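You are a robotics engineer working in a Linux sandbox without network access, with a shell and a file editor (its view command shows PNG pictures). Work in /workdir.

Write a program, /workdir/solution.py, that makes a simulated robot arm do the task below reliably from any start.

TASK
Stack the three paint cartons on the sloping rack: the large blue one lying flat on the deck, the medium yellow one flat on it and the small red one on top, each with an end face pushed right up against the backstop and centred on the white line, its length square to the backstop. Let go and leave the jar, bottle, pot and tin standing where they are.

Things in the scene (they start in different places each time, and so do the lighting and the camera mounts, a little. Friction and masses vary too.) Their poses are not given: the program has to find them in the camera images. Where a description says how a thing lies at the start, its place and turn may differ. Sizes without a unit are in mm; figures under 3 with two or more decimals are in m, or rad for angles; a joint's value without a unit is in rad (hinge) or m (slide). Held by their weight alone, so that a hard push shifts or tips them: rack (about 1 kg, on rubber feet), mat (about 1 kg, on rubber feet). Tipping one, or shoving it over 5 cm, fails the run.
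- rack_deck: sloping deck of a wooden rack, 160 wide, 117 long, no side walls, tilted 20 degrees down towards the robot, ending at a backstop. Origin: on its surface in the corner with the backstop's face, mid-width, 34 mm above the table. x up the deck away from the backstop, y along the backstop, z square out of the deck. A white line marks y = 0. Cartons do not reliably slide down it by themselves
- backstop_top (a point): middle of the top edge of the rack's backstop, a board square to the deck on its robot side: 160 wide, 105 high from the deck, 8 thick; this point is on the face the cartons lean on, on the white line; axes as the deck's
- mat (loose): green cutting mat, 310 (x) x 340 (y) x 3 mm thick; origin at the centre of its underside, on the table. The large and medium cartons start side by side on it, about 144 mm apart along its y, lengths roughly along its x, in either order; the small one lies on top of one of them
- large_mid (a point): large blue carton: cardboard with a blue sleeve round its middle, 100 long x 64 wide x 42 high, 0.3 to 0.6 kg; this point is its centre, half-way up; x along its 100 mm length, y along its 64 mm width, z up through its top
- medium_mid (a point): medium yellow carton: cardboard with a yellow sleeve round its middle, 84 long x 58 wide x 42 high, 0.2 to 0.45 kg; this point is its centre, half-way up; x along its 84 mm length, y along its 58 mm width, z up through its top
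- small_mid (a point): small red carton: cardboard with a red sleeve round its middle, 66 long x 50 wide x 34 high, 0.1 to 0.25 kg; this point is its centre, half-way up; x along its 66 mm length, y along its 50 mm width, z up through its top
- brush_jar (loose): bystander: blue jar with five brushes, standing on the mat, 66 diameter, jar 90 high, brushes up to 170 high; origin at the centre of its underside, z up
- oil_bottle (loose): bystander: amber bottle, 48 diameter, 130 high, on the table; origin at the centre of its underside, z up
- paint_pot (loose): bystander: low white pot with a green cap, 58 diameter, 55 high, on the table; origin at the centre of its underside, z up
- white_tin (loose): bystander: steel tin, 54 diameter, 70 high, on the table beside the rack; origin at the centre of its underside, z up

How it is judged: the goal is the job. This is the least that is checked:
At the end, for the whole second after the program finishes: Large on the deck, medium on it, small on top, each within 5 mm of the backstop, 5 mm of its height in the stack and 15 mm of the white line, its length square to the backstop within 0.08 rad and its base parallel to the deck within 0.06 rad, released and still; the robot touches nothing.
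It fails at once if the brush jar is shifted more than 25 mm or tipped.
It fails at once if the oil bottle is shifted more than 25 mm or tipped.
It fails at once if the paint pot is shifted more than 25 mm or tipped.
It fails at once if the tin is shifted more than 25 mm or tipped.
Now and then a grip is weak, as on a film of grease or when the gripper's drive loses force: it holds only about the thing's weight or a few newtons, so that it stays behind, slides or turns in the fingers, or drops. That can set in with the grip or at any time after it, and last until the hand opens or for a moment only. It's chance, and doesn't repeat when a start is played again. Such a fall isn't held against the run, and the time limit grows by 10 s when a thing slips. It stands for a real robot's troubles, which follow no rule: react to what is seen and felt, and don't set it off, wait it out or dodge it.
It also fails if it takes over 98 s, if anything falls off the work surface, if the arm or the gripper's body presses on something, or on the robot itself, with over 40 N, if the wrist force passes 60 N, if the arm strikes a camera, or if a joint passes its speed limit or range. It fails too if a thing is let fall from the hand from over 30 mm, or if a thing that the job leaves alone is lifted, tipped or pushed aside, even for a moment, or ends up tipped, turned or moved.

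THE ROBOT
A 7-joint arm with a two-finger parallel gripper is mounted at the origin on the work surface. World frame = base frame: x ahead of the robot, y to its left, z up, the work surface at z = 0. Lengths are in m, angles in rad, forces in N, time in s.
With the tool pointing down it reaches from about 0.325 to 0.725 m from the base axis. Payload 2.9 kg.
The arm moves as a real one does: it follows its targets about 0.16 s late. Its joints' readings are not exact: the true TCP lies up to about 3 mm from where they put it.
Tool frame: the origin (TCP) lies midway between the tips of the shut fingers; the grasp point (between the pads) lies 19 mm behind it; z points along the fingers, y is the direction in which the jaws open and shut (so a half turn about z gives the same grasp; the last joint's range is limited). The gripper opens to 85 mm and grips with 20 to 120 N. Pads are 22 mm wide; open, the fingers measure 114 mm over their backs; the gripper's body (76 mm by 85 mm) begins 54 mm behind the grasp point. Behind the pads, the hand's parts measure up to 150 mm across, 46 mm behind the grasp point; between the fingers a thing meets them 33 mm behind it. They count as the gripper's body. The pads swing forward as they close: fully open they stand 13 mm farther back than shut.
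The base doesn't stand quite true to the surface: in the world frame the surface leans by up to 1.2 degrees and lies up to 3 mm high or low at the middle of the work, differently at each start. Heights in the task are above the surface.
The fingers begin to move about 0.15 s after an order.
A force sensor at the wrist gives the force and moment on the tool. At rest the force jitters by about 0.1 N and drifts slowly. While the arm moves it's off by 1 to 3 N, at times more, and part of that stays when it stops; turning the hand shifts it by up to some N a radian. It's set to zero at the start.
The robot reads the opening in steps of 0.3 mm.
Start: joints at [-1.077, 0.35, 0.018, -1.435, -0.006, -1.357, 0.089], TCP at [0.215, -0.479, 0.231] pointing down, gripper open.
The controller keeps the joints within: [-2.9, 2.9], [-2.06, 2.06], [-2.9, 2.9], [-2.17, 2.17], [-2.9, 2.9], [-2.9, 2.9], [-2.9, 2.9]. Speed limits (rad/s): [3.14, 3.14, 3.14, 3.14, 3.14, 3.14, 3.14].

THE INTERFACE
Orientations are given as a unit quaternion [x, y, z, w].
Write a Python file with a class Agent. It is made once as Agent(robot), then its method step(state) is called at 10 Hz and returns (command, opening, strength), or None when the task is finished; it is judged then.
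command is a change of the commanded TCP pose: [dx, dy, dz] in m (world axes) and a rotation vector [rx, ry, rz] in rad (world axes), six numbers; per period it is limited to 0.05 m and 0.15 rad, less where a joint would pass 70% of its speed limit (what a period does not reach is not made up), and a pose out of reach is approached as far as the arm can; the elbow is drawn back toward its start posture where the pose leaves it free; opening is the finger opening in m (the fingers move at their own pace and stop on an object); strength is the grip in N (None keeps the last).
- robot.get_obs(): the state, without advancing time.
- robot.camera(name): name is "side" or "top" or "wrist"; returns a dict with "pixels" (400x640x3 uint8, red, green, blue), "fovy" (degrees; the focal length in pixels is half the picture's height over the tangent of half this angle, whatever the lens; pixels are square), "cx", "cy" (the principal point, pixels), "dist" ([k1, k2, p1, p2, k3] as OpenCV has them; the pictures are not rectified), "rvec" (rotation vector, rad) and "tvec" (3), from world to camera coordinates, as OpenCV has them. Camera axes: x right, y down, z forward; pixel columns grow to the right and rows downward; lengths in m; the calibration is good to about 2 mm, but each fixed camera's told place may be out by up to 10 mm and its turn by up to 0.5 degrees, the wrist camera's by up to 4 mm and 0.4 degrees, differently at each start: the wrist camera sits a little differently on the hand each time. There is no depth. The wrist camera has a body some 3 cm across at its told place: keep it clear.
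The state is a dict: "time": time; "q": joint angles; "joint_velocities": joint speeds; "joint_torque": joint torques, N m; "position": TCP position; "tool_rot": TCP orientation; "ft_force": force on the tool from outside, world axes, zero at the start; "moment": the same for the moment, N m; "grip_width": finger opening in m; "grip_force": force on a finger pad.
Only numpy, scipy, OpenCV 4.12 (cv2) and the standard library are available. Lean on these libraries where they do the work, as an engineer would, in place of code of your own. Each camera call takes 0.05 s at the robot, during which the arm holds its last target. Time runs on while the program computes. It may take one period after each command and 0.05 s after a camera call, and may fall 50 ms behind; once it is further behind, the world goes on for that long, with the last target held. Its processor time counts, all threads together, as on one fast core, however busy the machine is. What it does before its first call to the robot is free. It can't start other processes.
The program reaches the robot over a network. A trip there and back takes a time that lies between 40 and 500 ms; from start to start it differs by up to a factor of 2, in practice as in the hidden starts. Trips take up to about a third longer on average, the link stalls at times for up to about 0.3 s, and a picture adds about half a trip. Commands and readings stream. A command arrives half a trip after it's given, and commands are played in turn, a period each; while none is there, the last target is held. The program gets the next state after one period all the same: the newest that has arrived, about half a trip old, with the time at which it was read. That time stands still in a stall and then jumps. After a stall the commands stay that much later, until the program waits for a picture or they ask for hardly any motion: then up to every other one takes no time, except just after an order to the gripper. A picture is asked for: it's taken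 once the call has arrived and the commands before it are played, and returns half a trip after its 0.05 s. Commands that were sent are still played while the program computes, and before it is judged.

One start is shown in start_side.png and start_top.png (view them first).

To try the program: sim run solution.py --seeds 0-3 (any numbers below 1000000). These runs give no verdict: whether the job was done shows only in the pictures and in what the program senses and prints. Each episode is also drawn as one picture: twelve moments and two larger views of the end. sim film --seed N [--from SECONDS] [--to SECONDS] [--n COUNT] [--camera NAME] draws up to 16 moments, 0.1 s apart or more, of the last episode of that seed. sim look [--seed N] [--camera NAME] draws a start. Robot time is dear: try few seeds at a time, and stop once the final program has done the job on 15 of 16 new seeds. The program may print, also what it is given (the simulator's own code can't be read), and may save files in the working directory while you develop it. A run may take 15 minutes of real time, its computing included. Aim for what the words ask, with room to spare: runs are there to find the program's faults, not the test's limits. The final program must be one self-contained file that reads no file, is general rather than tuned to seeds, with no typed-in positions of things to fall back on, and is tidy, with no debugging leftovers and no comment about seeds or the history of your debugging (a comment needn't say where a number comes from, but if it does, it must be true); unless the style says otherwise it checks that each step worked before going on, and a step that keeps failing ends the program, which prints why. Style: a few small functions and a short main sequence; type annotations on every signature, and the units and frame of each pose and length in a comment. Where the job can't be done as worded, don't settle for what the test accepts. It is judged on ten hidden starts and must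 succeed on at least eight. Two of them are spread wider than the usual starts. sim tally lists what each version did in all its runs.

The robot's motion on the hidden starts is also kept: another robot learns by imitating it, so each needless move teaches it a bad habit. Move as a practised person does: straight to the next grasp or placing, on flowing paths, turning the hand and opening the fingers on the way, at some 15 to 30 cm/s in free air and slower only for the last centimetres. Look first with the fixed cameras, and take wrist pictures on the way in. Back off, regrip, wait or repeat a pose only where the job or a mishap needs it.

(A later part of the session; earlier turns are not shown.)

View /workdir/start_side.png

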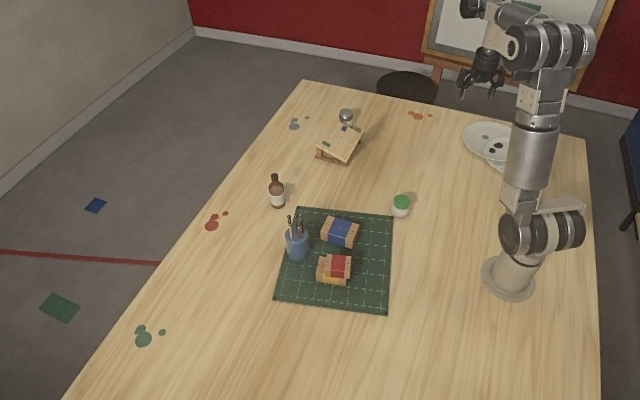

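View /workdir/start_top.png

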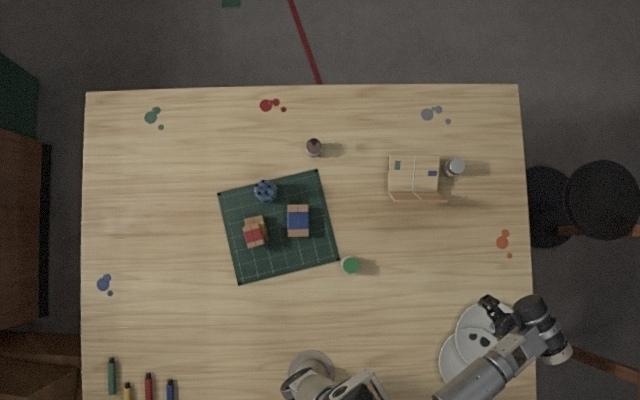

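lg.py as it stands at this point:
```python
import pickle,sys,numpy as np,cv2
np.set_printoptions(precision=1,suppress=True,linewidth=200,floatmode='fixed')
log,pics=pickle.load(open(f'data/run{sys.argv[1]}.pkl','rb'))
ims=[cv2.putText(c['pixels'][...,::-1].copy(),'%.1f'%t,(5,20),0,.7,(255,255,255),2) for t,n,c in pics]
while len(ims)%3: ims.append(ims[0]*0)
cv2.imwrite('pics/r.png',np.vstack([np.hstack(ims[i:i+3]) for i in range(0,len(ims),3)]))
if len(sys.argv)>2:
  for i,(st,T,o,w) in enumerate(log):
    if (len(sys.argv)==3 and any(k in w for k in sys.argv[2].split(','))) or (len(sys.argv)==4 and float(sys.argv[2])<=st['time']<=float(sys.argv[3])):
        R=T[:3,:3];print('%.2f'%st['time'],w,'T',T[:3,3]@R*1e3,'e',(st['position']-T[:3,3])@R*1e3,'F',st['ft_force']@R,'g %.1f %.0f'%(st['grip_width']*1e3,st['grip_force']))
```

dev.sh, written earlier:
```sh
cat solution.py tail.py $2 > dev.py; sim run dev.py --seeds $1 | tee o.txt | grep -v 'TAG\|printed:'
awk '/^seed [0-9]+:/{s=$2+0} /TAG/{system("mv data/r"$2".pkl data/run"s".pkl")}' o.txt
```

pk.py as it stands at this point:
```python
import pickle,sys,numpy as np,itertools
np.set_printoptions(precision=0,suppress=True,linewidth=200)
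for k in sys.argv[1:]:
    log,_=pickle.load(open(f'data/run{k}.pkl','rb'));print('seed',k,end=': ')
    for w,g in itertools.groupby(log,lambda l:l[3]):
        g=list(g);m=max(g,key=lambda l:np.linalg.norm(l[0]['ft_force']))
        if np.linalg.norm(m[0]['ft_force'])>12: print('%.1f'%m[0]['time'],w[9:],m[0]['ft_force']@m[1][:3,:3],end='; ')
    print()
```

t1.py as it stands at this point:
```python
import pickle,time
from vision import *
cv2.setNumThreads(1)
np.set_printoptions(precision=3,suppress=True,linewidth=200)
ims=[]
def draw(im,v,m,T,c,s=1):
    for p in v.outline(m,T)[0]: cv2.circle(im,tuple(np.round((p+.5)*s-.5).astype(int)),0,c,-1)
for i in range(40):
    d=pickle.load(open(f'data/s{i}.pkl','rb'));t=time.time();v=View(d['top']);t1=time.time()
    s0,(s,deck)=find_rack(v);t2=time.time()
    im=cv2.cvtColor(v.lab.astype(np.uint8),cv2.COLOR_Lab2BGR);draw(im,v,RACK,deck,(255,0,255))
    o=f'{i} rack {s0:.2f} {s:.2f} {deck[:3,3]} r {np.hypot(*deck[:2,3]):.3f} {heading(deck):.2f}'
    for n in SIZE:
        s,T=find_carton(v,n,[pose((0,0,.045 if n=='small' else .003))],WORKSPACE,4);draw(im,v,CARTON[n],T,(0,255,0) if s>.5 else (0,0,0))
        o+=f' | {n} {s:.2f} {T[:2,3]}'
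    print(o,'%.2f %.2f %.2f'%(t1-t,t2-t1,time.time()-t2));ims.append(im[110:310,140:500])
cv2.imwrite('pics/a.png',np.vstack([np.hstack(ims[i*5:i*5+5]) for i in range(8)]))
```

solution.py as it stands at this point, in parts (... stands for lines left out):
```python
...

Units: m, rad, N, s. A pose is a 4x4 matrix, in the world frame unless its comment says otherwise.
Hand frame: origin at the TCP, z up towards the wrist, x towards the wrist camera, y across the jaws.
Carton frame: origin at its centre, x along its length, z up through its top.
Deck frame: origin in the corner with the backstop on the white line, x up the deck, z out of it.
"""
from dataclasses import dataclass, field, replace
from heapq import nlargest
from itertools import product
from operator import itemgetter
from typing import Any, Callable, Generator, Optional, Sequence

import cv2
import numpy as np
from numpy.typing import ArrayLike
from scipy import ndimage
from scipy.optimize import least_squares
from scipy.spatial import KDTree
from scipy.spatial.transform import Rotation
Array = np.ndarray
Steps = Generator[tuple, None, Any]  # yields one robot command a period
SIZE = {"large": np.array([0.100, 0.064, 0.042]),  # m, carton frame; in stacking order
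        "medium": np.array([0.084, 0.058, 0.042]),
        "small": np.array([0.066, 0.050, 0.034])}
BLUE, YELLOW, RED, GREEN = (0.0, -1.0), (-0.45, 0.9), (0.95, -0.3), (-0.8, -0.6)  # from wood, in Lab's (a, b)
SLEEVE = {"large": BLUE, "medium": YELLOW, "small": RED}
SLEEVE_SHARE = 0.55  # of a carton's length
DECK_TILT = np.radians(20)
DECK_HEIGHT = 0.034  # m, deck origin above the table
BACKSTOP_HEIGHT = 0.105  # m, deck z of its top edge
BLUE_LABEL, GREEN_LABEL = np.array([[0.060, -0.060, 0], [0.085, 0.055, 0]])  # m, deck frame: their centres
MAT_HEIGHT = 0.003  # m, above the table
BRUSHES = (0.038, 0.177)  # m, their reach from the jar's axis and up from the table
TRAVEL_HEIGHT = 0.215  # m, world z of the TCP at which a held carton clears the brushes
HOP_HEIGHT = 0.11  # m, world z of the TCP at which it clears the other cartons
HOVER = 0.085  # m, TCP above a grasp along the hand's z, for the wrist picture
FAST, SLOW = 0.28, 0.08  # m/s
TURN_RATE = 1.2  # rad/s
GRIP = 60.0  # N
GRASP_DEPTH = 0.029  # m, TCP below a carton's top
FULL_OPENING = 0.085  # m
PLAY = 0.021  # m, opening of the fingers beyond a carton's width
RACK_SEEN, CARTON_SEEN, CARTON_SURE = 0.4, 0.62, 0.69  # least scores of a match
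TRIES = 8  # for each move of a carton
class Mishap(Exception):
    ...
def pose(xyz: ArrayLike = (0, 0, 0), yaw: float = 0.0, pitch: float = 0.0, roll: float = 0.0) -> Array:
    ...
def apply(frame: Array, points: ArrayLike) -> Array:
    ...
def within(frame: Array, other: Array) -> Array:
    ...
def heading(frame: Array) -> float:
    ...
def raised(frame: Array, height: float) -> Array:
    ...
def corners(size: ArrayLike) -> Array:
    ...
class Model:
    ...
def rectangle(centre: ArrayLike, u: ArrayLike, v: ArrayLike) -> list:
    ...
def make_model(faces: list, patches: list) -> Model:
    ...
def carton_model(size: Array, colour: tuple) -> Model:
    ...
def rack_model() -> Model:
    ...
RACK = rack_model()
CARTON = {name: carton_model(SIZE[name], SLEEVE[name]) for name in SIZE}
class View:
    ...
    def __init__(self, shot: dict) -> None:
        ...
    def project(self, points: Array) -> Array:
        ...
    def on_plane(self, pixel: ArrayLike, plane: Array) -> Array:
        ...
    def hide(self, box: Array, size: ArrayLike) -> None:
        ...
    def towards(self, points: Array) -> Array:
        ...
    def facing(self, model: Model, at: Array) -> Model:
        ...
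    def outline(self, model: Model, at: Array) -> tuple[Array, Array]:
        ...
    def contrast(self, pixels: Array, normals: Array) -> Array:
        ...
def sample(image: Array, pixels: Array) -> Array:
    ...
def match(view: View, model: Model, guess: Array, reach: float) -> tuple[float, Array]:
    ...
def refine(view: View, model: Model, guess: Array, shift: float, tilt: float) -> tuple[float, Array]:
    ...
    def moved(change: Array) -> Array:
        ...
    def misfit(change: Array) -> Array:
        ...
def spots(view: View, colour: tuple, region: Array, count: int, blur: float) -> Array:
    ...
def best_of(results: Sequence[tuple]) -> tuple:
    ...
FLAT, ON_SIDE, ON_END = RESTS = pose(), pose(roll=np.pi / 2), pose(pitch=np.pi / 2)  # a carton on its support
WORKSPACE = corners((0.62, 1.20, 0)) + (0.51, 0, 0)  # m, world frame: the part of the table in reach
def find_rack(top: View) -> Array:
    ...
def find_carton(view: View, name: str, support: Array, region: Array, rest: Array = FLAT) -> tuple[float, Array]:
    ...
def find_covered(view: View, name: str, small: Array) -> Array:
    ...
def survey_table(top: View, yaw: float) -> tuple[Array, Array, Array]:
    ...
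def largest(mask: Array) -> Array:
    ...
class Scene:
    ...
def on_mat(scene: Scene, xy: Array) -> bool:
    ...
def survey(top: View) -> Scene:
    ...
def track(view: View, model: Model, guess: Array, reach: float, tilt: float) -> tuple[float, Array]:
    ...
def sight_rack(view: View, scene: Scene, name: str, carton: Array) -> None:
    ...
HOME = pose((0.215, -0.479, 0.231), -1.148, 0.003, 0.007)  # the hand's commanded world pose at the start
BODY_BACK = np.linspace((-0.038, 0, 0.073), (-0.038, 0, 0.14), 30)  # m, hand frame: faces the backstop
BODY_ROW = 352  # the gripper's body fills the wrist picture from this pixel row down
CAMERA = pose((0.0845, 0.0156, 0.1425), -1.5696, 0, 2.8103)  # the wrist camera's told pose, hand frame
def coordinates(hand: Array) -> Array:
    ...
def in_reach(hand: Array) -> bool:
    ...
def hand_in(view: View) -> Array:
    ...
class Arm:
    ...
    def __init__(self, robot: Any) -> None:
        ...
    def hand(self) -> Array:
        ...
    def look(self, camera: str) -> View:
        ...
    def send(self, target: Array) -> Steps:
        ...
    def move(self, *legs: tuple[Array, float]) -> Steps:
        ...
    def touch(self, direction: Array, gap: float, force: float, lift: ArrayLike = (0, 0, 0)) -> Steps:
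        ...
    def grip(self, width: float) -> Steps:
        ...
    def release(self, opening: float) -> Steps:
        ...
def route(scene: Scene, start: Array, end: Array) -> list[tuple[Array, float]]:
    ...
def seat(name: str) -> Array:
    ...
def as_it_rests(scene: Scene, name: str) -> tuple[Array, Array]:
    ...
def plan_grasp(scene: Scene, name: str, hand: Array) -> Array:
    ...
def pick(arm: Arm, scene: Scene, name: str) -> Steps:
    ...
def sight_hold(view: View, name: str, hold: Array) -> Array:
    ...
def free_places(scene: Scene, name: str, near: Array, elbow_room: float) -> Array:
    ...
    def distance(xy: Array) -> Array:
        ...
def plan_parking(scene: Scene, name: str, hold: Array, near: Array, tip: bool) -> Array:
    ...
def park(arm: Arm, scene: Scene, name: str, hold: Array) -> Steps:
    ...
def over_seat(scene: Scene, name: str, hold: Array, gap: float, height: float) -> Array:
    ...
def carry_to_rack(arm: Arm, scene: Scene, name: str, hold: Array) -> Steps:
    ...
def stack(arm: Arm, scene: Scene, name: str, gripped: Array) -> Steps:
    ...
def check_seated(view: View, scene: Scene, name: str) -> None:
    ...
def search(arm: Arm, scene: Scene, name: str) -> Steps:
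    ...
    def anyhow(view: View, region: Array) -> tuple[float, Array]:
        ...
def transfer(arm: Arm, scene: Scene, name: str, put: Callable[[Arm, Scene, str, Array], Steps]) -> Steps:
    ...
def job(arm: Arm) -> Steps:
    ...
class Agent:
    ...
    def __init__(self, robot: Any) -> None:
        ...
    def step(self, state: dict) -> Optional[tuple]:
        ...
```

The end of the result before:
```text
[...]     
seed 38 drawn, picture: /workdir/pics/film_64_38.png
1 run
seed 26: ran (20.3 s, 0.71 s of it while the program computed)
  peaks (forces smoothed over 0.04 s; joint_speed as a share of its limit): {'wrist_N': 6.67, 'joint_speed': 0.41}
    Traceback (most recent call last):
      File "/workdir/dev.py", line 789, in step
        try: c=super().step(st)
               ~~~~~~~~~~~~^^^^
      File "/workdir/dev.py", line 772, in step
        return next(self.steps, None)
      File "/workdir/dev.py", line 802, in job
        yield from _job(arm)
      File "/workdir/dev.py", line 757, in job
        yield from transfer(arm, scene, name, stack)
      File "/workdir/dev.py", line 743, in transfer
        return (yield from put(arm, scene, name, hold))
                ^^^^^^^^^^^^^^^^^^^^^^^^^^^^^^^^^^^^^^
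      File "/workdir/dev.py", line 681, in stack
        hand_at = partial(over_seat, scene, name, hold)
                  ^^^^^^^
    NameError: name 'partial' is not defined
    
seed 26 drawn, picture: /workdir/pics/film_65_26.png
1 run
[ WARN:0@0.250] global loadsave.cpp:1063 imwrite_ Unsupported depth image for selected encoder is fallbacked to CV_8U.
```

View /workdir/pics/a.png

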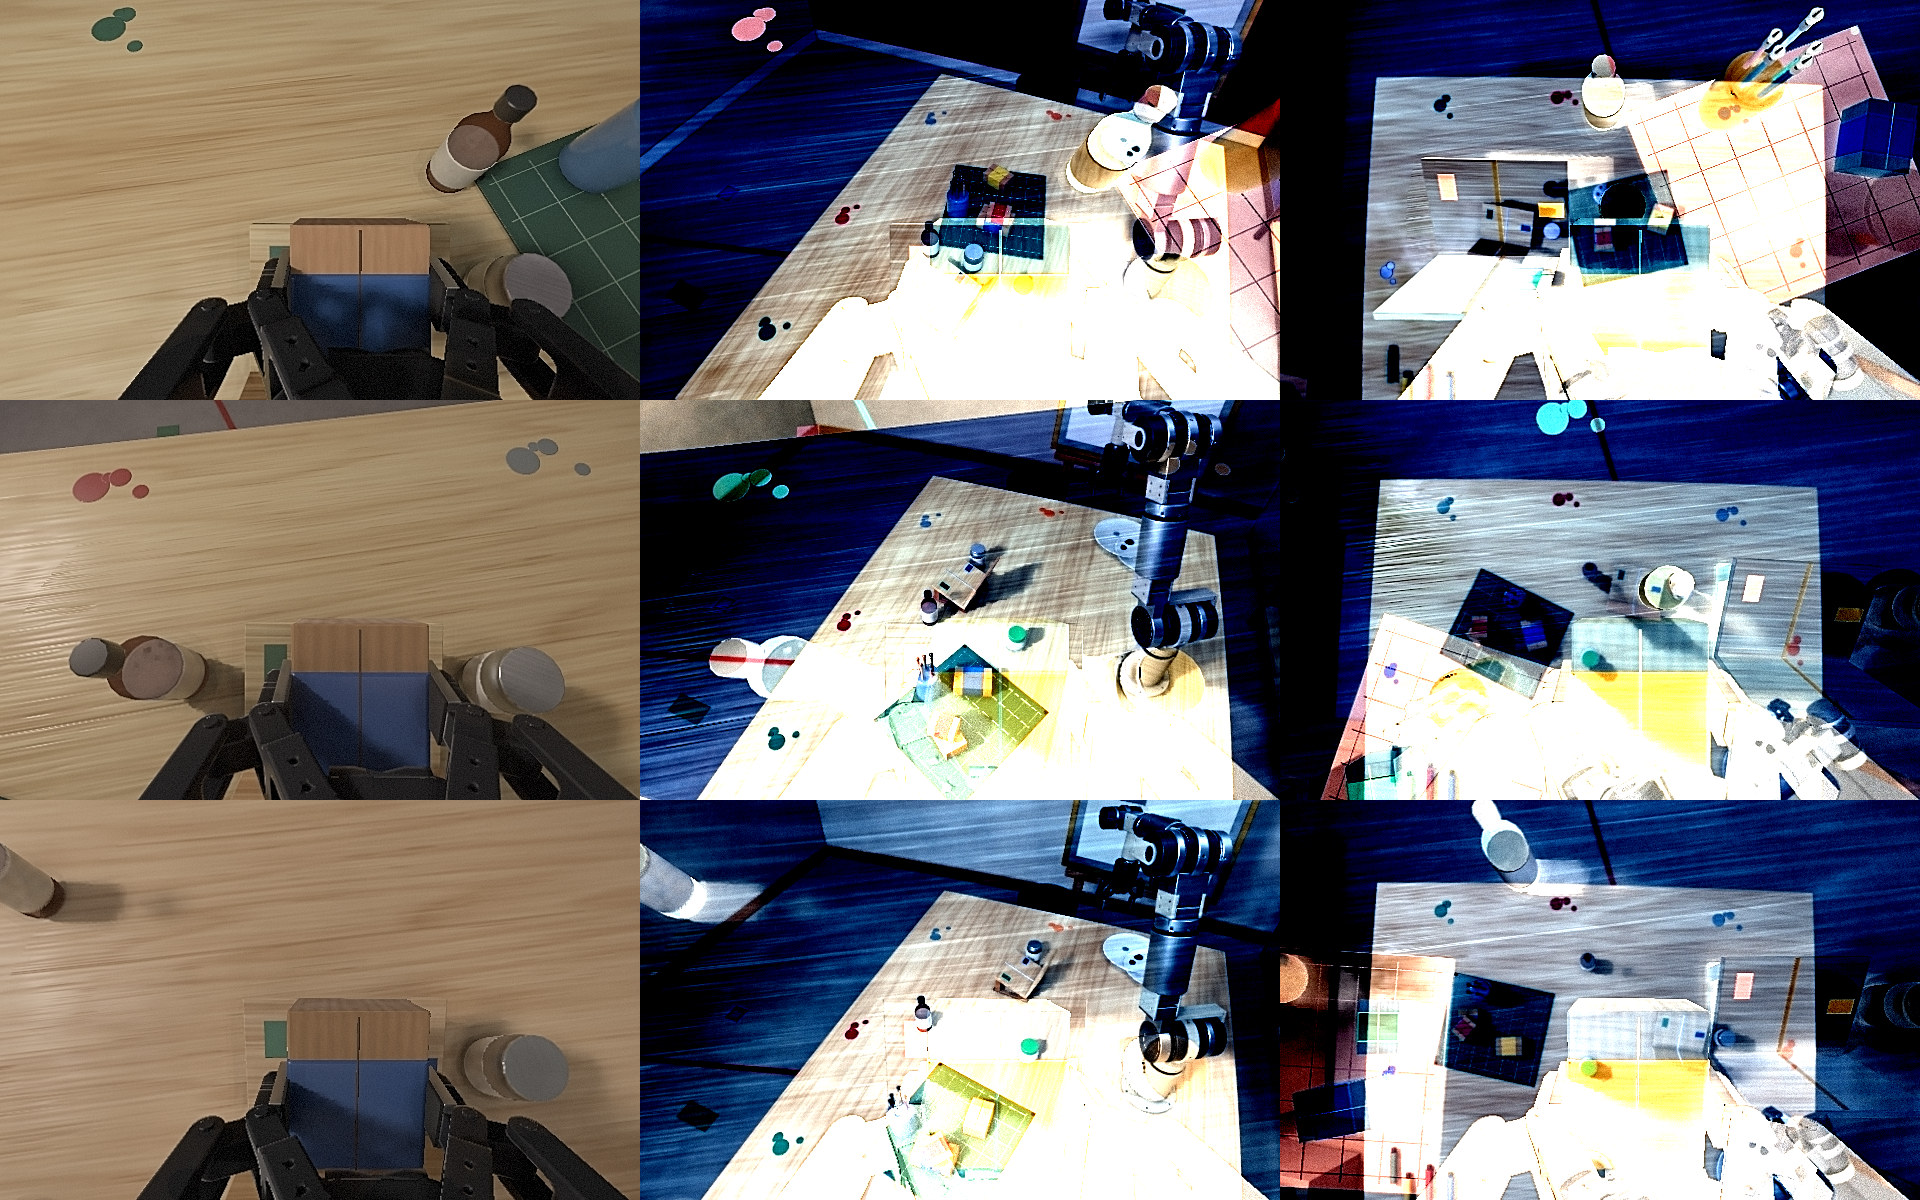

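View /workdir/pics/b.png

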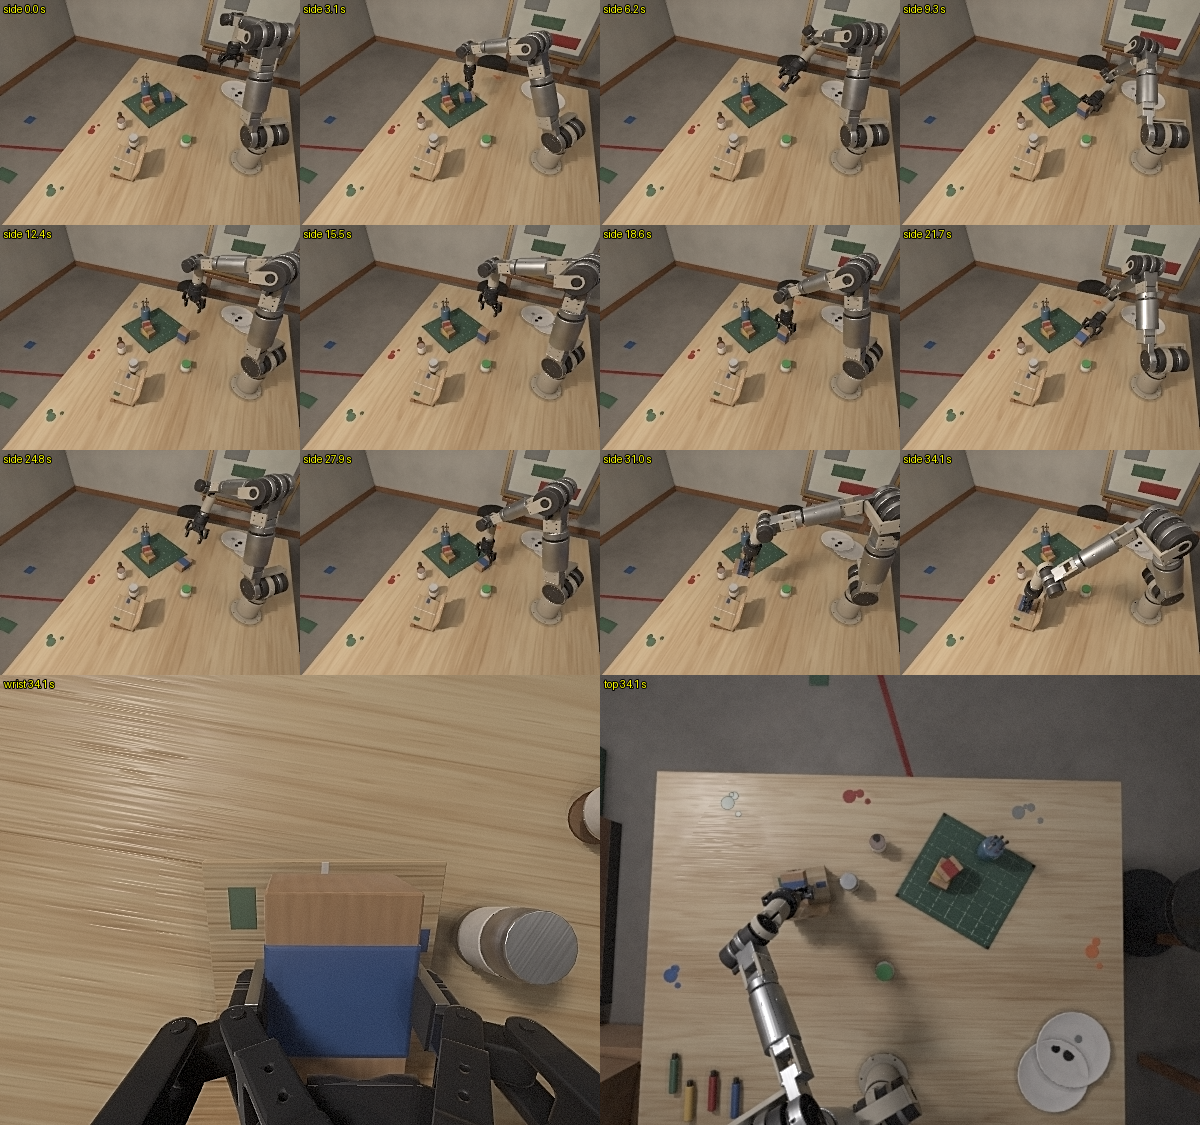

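```bash
cd /workdir; sed -i 's/^from heapq import/from functools import partial\nfrom heapq import/' solution.py; for s in 33 38 26; do bash dev.sh $s chk.py; done; python3 pk.py 33 38 26
cat > df.py <<'E'
import pickle,cv2,numpy as np,sys
r=[]
for k in sys.argv[1:]:
    p=[x[2]['pixels'][...,::-1].astype(np.float32) for x in pickle.load(open(f'data/run{k}.pkl','rb'))[1]]
    d=lambda a,b:np.clip(128+3*(a-b*np.median(a/(b+1e-3))),0,255)
    r.append(np.hstack([p[-1],d(p[1],p[-1]),d(p[0],p[-2])]))
cv2.imwrite('pics/a.png',np.vstack(r).astype(np.uint8))
E
python3 df.py 33 38 26
```

View /workdir/pics/a.png

```text
seed 33: ran (48.98 s, 0.53 s of it while the program computed)
  peaks (forces smoothed over 0.04 s; joint_speed as a share of its limit): {'wrist_N': 28.05, 'joint_speed': 0.46}
    large carton seen 0.3 mm from the backstop, 0.7 mm from the line, turned 0.002 rad
    medium carton seen 0.4 mm from the backstop, 1.5 mm from the line, turned 0.000 rad
    small carton seen 0.2 mm from the backstop, -1.4 mm from the line, turned -0.015 rad
seed 33 drawn, picture: /workdir/pics/film_66_33.png
1 run
seed 38: ran (49.38 s, 0.61 s of it while the program computed)
  peaks (forces smoothed over 0.04 s; joint_speed as a share of its limit): {'wrist_N': 22.72, 'joint_speed': 0.43}
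    large carton seen 0.5 mm from the backstop, 5.7 mm from the line, turned -0.003 rad
    medium carton seen -0.4 mm from the backstop, 1.8 mm from the line, turned 0.001 rad
    small carton seen 1.2 mm from the backstop, 1.7 mm from the line, turned -0.029 rad
seed 38 drawn, picture: /workdir/pics/film_67_38.png
1 run
seed 26: ran (56.19 s, 2.5 s of it while the program computed)
  peaks (forces smoothed over 0.04 s; joint_speed as a share of its limit): {'wrist_N': 16.06, 'joint_speed': 0.62}
    large carton seen -0.2 mm from the backstop, 3.4 mm from the line, turned -0.015 rad
    28.0 s, medium carton: the grip changed, so it may have shifted in the fingers
    28.5 s, medium carton: it slipped out of the fingers
    medium carton seen 1.5 mm from the backstop, 1.9 mm from the line, turned -0.014 rad
    small carton seen 0.0 mm from the backstop, -0.0 mm from the line, turned -0.017 rad
seed 26 drawn, picture: /workdir/pics/film_68_26.png
1 run
seed 33: 8.8 fer/park/release [-2.  6. 27.]; 24.6 fer/stack/carry_to_rack/move [ 0. -0. 14.]; 37.0 fer/stack/carry_to_rack/move [ 3.  1. 18.]; 
seed 38: 5.9 fer/stack/carry_to_rack/move [-4.  7. 32.]; 13.2 fer/stack/release [ 3.  1. 23.]; 26.0 fer/stack/carry_to_rack/move [-1. -0. 13.]; 38.3 fer/stack/carry_to_rack/move [-2. -0. 19.]; 44.4 fer/stack/release [-3.  2. 17.]; 
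seed 26: 10.2 fer/park/release [-0. -2. 16.]; 21.8 fer/stack/release [ 5.  4. 11.]; 40.2 fer/stack/release [-2.  3. 12.]; 51.9 fer/stack/release [-0.  2. 13.];
```

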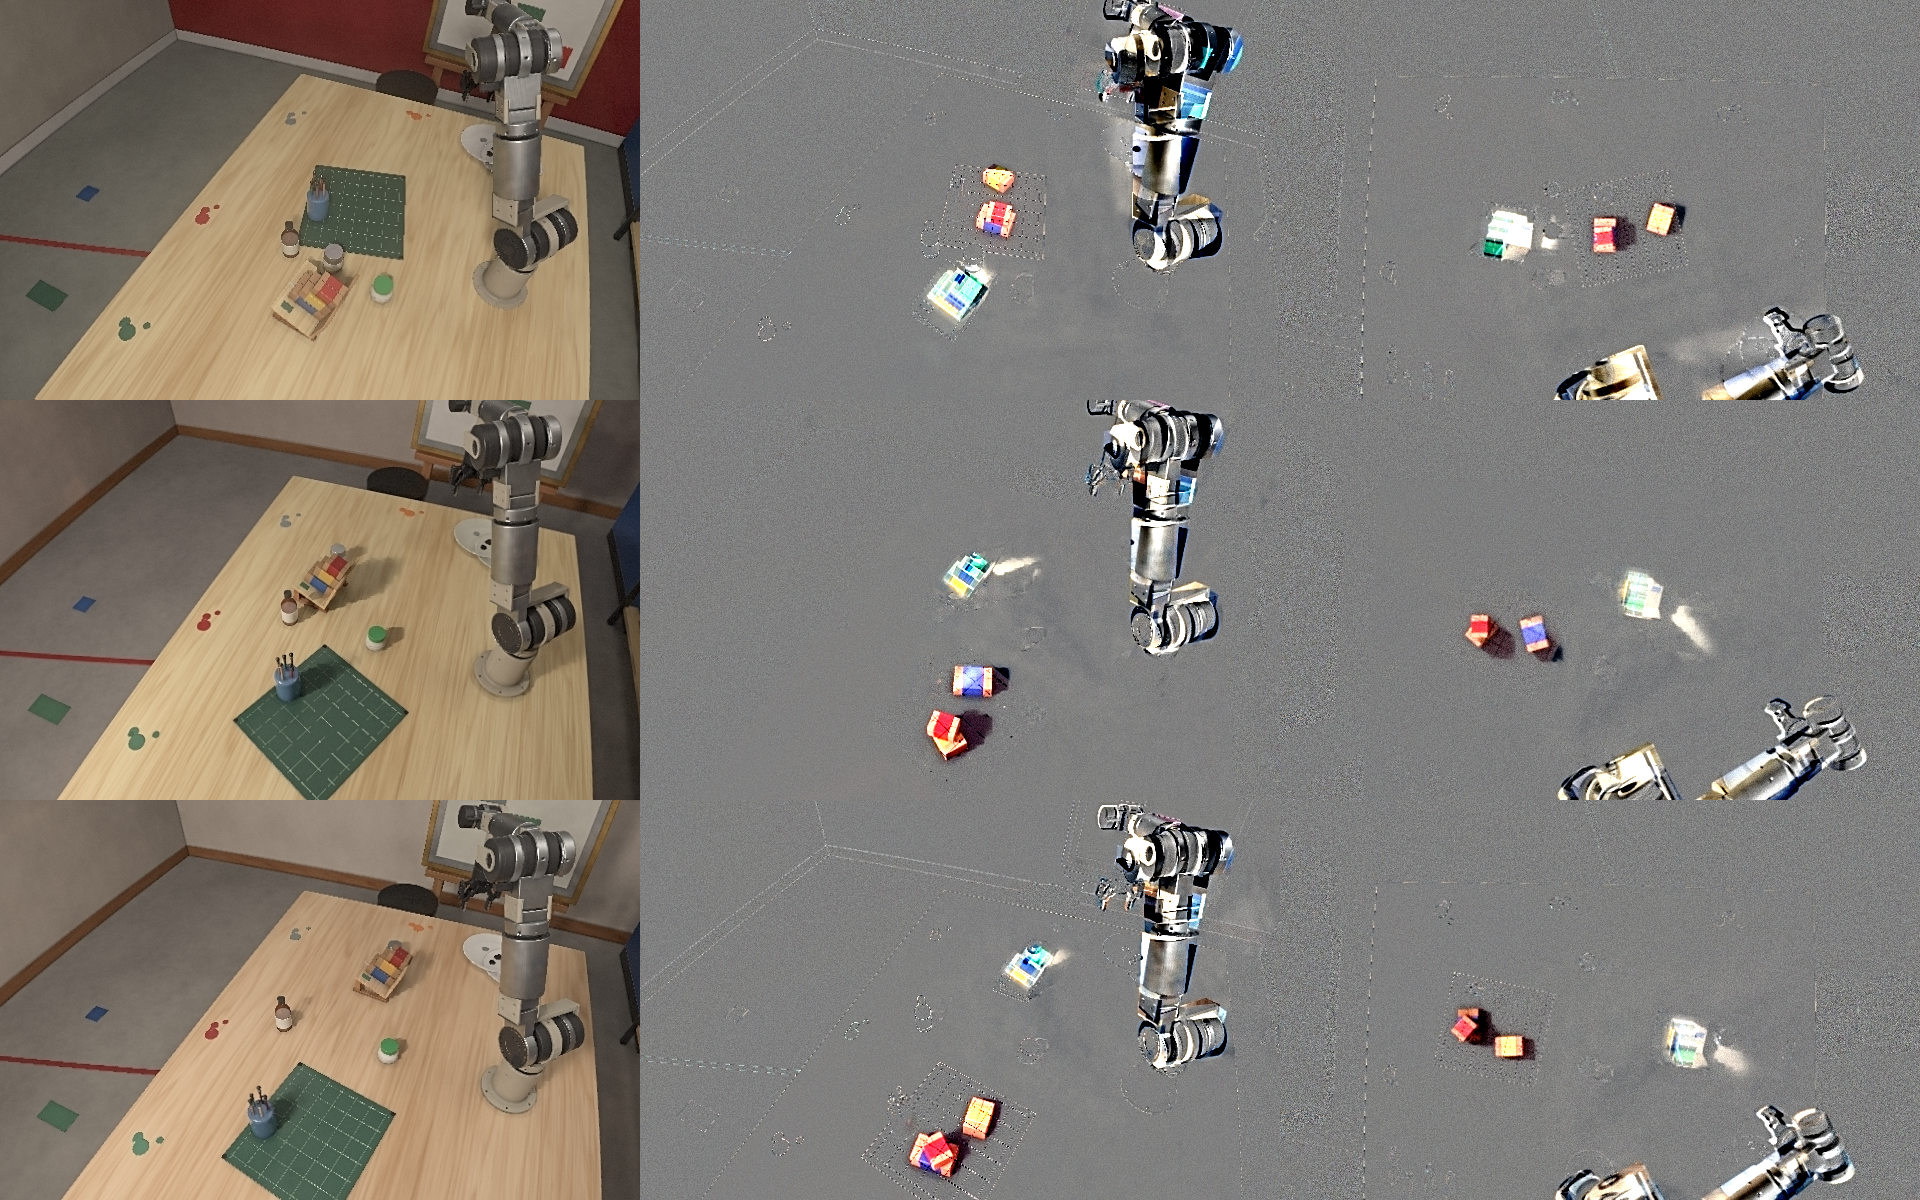

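```bash
cd /workdir; python3 lg.py 33 7.7 9.1 | cut -c1-130; sed -n 268,470p solution.py; awk 'length>120' solution.py
```

```text
7.70 job/transfer/park/move T [ 333.4 -248.7  -35.9] e [12.4 -1.3 53.4] F [ 0.0  0.4 -2.1] g 49.0 62
7.80 job/transfer/park/move T [ 332.9 -248.7  -39.1] e [ 8.9 -2.6 37.3] F [-1.2  0.2 -2.5] g 49.0 62
7.90 job/transfer/park/move T [ 332.7 -248.7  -40.7] e [ 6.8 -2.4 24.1] F [-0.2 -0.2 -2.4] g 49.0 62
8.00 job/transfer/park/move T [ 332.7 -248.7  -40.7] e [ 4.9 -2.3 14.0] F [-0.6 -0.3 -2.4] g 49.0 62
8.10 job/transfer/park/touch T [ 332.5 -248.7  -41.9] e [ 3.2 -1.3  8.4] F [-0.3 -0.2 -2.3] g 49.0 62
8.19 job/transfer/park/touch T [ 332.3 -248.7  -43.1] e [ 2.3 -0.8  6.0] F [-0.3 -0.1 -2.4] g 49.0 62
8.30 job/transfer/park/touch T [ 332.1 -248.7  -44.3] e [ 1.8 -0.3  5.1] F [-0.4 -0.0 -1.9] g 49.0 62
8.40 job/transfer/park/touch T [ 331.9 -248.7  -45.5] e [ 1.5 -0.1  4.9] F [-0.0  0.1 -1.8] g 49.0 62
8.50 job/transfer/park/touch T [ 331.8 -248.7  -46.5] e [1.4 0.0 4.7] F [-0.1  0.1 -1.7] g 49.0 62
8.60 job/transfer/park/touch T [ 332.3 -248.7  -43.4] e [0.5 0.2 0.2] F [-0.1  0.1  0.2] g 49.0 62
8.69 job/transfer/park/release T [ 332.3 -248.7  -43.4] e [0.5 0.2 0.1] F [-1.7  4.0 19.0] g 49.0 65
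8.80 job/transfer/park/release T [ 332.3 -248.7  -43.4] e [0.5 0.2 0.0] F [-2.4  6.0 27.3] g 49.0 65
8.89 job/transfer/park/release T [ 332.3 -248.7  -43.4] e [0.5 0.1 0.0] F [-2.5  6.2 27.3] g 49.0 65
8.99 job/transfer/park/release T [ 332.3 -248.7  -43.4] e [ 0.4  0.2 -0.7] F [ 0.8 -0.1 -1.7] g 52.6 0
9.10 job/transfer/pick/move T [ 333.1 -248.7  -37.9] e [-0.8  0.4 -6.2] F [ 0.4  0.3 -1.6] g 68.0 0
    return np.c_[columns, rows][np.argsort(-tint[rows, columns])[:count]]


def best_of(results: Sequence[tuple]) -> tuple:
    """The (score, ...) with the highest score."""
    return max(results, key=itemgetter(0), default=(0.0, pose()))


FLAT, ON_SIDE, ON_END = RESTS = pose(), pose(roll=np.pi / 2), pose(pitch=np.pi / 2)  # a carton on its support
WORKSPACE = corners((0.62, 1.20, 0)) + (0.51, 0, 0)  # m, world frame: the part of the table in reach


def find_rack(top: View) -> Array:
    """World pose of the deck, from the top camera."""
    slope = pose(pitch=-DECK_TILT)
    level = pose((0, 0, DECK_HEIGHT + apply(slope, BLUE_LABEL)[2]))
    turns = [pose(yaw=yaw) @ slope @ pose(-BLUE_LABEL) for yaw in np.arange(-1.2, 1.2, 0.06)]
    places = [level @ pose(top.on_plane(spot, level)) for spot in spots(top, BLUE, WORKSPACE, 10, 2)]
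    score, deck = best_of([match(top, RACK, place @ turn, 0.006) for place in places for turn in turns])
    if score < RACK_SEEN:
        raise Mishap("the rack is not to be seen")
    return refine(top, RACK, deck, 0.004, 0.005)[1]


def find_carton(view: View, name: str, support: Array, region: Array, rest: Array = FLAT) -> tuple[float, Array]:
    """Score and world pose of a carton resting on z = 0 of the world pose `support`, amid world points (m)."""
    height = abs(rest[2, :3]) @ SIZE[name]
    sleeve, behind = (height / 2, 0.024) if abs(rest[2, 0]) > 0.5 else (height, 0.0)  # m: its height, the centre behind it
    level = raised(support, sleeve)
    blur = 0.01 * view.lens[0, 0] / np.linalg.norm(region.mean(axis=0) - view.pose[:3, 3])
    turns = [pose((0, 0, height / 2 - sleeve), yaw) @ rest for yaw in np.arange(0, np.pi, 0.08)]
    matches = []
    for spot in spots(view, SLEEVE[name], region, 3, blur):
        point = view.on_plane(spot, level)
        away = (point - within(level, view.pose)[:3, 3]) * (1, 1, 0)
        place = level @ pose(point + behind * away / np.linalg.norm(away))
        matches += [match(view, CARTON[name], place @ turn, 0.012) for turn in turns]
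    if not best_of(matches)[0]:
        return 0.0, support
    matches = [match(view, CARTON[name], pose(nearer * view.towards(carton[:3, 3])) @ carton, 0.009)
               for _, carton in nlargest(2, matches, key=itemgetter(0)) for nearer in np.linspace(-0.014, 0.014, 5)]
    fits = [refine(view, CARTON[name], carton, 0.005, 0.02) for _, carton in nlargest(3, matches, key=itemgetter(0))]
    return refine(view, CARTON[name], best_of(fits)[1], 0.01, 0.01)


def find_covered(view: View, name: str, small: Array) -> Array:
    """Rough world pose of the carton under the small one, whose world pose is given."""
    view.hide(small, SIZE["small"] + (0.004, 0.004, 0))
    below = small @ pose((0, 0, -(SIZE["small"][2] + SIZE[name][2]) / 2))
    outline = replace(CARTON[name], patches=[])
    return best_of([match(view, outline, below @ pose(yaw=yaw), 0.018) for yaw in np.arange(0, np.pi, 0.08)])[1]


def survey_table(top: View, yaw: float) -> tuple[Array, Array, Array]:
    """The mat's outline, the jar's place and the places with room for a carton (x, y in m, world frame)."""
    cell = 0.005  # m
    low, high = WORKSPACE.min(axis=0), WORKSPACE.max(axis=0) + (0.12, 0, 0)
    grid = np.moveaxis(np.mgrid[low[0]:high[0]:cell, low[1]:high[1]:cell, 0:1][..., 0], 0, -1)
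    lab = sample(top.lab, top.project(grid))
    tint = lab - np.median(lab, axis=(0, 1))
    green = largest((tint[..., 0] < -25) & (tint[..., 1] < -4))
    box = cv2.boxPoints(cv2.minAreaRect(cv2.findNonZero(green.astype(np.uint8))))
    on_mat = cv2.fillConvexPoly(np.zeros(green.shape, np.uint8), box.astype(np.int32), 1) > 0
    mat_tint = lab - np.median(lab[green], axis=0)
    blue = (mat_tint[..., 2] < -5) & (sample(top.clear, top.project(grid)) > 0)
    jar = grid[largest(blue & ndimage.binary_dilation(on_mat, iterations=8))].mean(axis=0)
    bare = np.where(on_mat, np.linalg.norm(mat_tint[..., 1:], axis=2) < 6,
                    (np.linalg.norm(tint[..., 1:], axis=2) < 6) & (tint[..., 0] > -45))
    clutter = ndimage.binary_opening(~bare, np.ones((5, 5)))
    room, headroom, inside, outside = (ndimage.distance_transform_edt(mask, cell)
                                       for mask in (~clutter, ~clutter | on_mat, on_mat, ~on_mat))
    camera_room = ndimage.shift(headroom, -(pose(yaw=yaw) @ CAMERA)[:2, 3] / cell, order=0)
    in_front = (abs(np.linalg.norm(grid, axis=2) - 0.52) < 0.15) & (grid[..., 0] > 0.27)
    free = (room > 0.075) & (camera_room > 0.03) & (inside + outside > 0.045) & in_front
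    return box[:, ::-1] * cell + low[:2], top.on_plane(top.project(jar), pose((0, 0, 0.05)))[:2], grid[free][:, :2]


def largest(mask: Array) -> Array:
    """The largest solid patch of a mask."""
    labels, count = ndimage.label(ndimage.binary_opening(mask, iterations=2))
    if not count:
        raise Mishap("the mat with the jar is not to be seen")
    return labels == 1 + np.bincount(labels.ravel())[1:].argmax()


@dataclass
class Scene:
    """Where things were last seen: poses and x, y (m) in the world frame."""
    deck: Array
    cartons: dict[str, Array]
    covered: str  # the carton on which the small one starts
    mat: Array
    jar: Array
    free: Array
    table: Array = field(default_factory=pose)  # its z = 0 is the table top near the latest wrist picture
    rack_sighted: bool = False  # by the wrist camera
    stacked: list[str] = field(default_factory=list)


def on_mat(scene: Scene, xy: Array) -> bool:
    """Whether a place (m, world frame) is on the mat."""
    return cv2.pointPolygonTest(np.float32(scene.mat), tuple(xy), False) > 0


def survey(top: View) -> Scene:
    """Find everything in the top camera's picture."""
    deck, mat = find_rack(top), pose((0, 0, MAT_HEIGHT))
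    found = {name: find_carton(top, name, mat, WORKSPACE) for name in ("large", "medium")}
    covered = min(found, key=lambda name: found[name][0])
    found["small"] = find_carton(top, "small", mat @ pose((0, 0, SIZE[covered][2])), WORKSPACE)
    cartons = {name: carton for name, (score, carton) in found.items() if name != covered and score > CARTON_SEEN}
    if len(cartons) < 2:
        raise Mishap("the cartons are not all to be seen")
    cartons[covered] = find_covered(top, covered, cartons["small"])
    top.hide(cartons["large"], SIZE["large"] + 0.015)
    return Scene(deck, cartons, covered, *survey_table(top, heading(deck)))


def track(view: View, model: Model, guess: Array, reach: float, tilt: float) -> tuple[float, Array]:
    """Score and world pose of a thing within `reach` (m) and about `tilt` (rad) of the world pose `guess`."""
    return refine(view, model, match(view, model, guess, reach)[1], reach / 2, tilt)


def sight_rack(view: View, scene: Scene, name: str, carton: Array) -> None:
    """Update the deck's world pose from a wrist picture in which the named carton is at the given world pose."""
    view.hide(carton, SIZE[name] + 0.004)
    for other in scene.stacked:
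        view.hide(scene.cartons[other], SIZE[other] + 0.006)
    score, deck = track(view, RACK, scene.deck, 0.028, 0.002 if scene.stacked else 0.015)
    if score < RACK_SEEN:
        raise Mishap("the rack is not where it was")
    scene.deck, scene.rack_sighted = deck, True
    scene.table = raised(deck @ pose(pitch=DECK_TILT), -DECK_HEIGHT)


# ---------------------------------------------------------------- moving

HOME = pose((0.215, -0.479, 0.231), -1.148, 0.003, 0.007)  # the hand's commanded world pose at the start
BODY_BACK = np.linspace((-0.038, 0, 0.073), (-0.038, 0, 0.14), 30)  # m, hand frame: faces the backstop
BODY_ROW = 352  # the gripper's body fills the wrist picture from this pixel row down
CAMERA = pose((0.0845, 0.0156, 0.1425), -1.5696, 0, 2.8103)  # the wrist camera's told pose, hand frame


def coordinates(hand: Array) -> Array:
    """x, y, z (m), yaw, pitch, roll (rad) of a world hand pose; the yaw is continuous over the wrist's range."""
    yaw, pitch, roll = Rotation.from_matrix(hand[:3, :3]).as_euler("ZYX")
    return np.r_[hand[:3, 3], np.unwrap([np.arctan2(hand[1, 3], hand[0, 3]), yaw])[1], pitch, roll]


def in_reach(hand: Array) -> bool:
    """Whether the elbow and the last joint can bring the hand to a world pose."""
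    span = np.linalg.norm(raised(hand, 0.313)[:3, 3] - (0, 0, 0.228))  # m, shoulder to wrist
    return 0.388 < span < 0.8 and abs(coordinates(hand)[3] - np.arctan2(hand[1, 3], hand[0, 3])) < 2.7


def hand_in(view: View) -> Array:
    """World pose of the hand when a wrist picture was taken."""
    return view.pose @ np.linalg.inv(CAMERA)


class Arm:
    """Commands the hand and watches the grip."""

    def __init__(self, robot: Any) -> None:
        self.robot = robot
        self.state: dict = {}
        self.target = HOME  # commanded world pose of the hand
        self.opening = FULL_OPENING  # m, commanded
        self.held_width = 0.0  # m, of what should be between the fingers
        self.firm = False  # whether the pads press as they should
        self.free_force = np.zeros(3)  # N, world axes: the wrist's reading at the end of the last free move

    def hand(self) -> Array:
        """The hand's world pose as last read."""
        hand = pose(self.state["position"], roll=np.pi)
        hand[:3, :3] = Rotation.from_quat(self.state["tool_rot"]).as_matrix() @ hand[:3, :3]
        return hand

    def look(self, camera: str) -> View:
        """Take a picture; in the wrist camera's the gripper's body is masked."""
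        view = View(self.robot.camera(camera))
        if camera == "wrist":
            view.clear[BODY_ROW:] = 0
        return view

    def send(self, target: Array) -> Steps:
        """Command a world hand pose for one period."""
        turn = Rotation.from_matrix(target[:3, :3] @ self.target[:3, :3].T).as_rotvec()
        command = np.r_[target[:3, 3] - self.target[:3, 3], turn]
        self.target = target
        yield command, self.opening, GRIP
        if self.state["grip_width"] < self.held_width - 0.006:
            self.held_width = 0.0
            raise Mishap("it slipped out of the fingers")
        was_firm, self.firm = self.firm, self.state["grip_force"] > GRIP / 3
        if self.held_width and self.firm != was_firm:
            raise Mishap("the grip changed, so it may have shifted in the fingers")

    def move(self, *legs: tuple[Array, float]) -> Steps:
        """Flow through (world hand pose, speed in m/s) waypoints, rounding the corners."""
        points = np.array([coordinates(self.target)] + [coordinates(hand) for hand, _ in legs])
        change = np.diff(points, axis=0)
        spans = np.maximum(np.linalg.norm(change[:, :3], axis=1) / [speed for _, speed in legs],
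    sleeve, behind = (height / 2, 0.024) if abs(rest[2, 0]) > 0.5 else (height, 0.0)  # m: its height, the centre behind it
```

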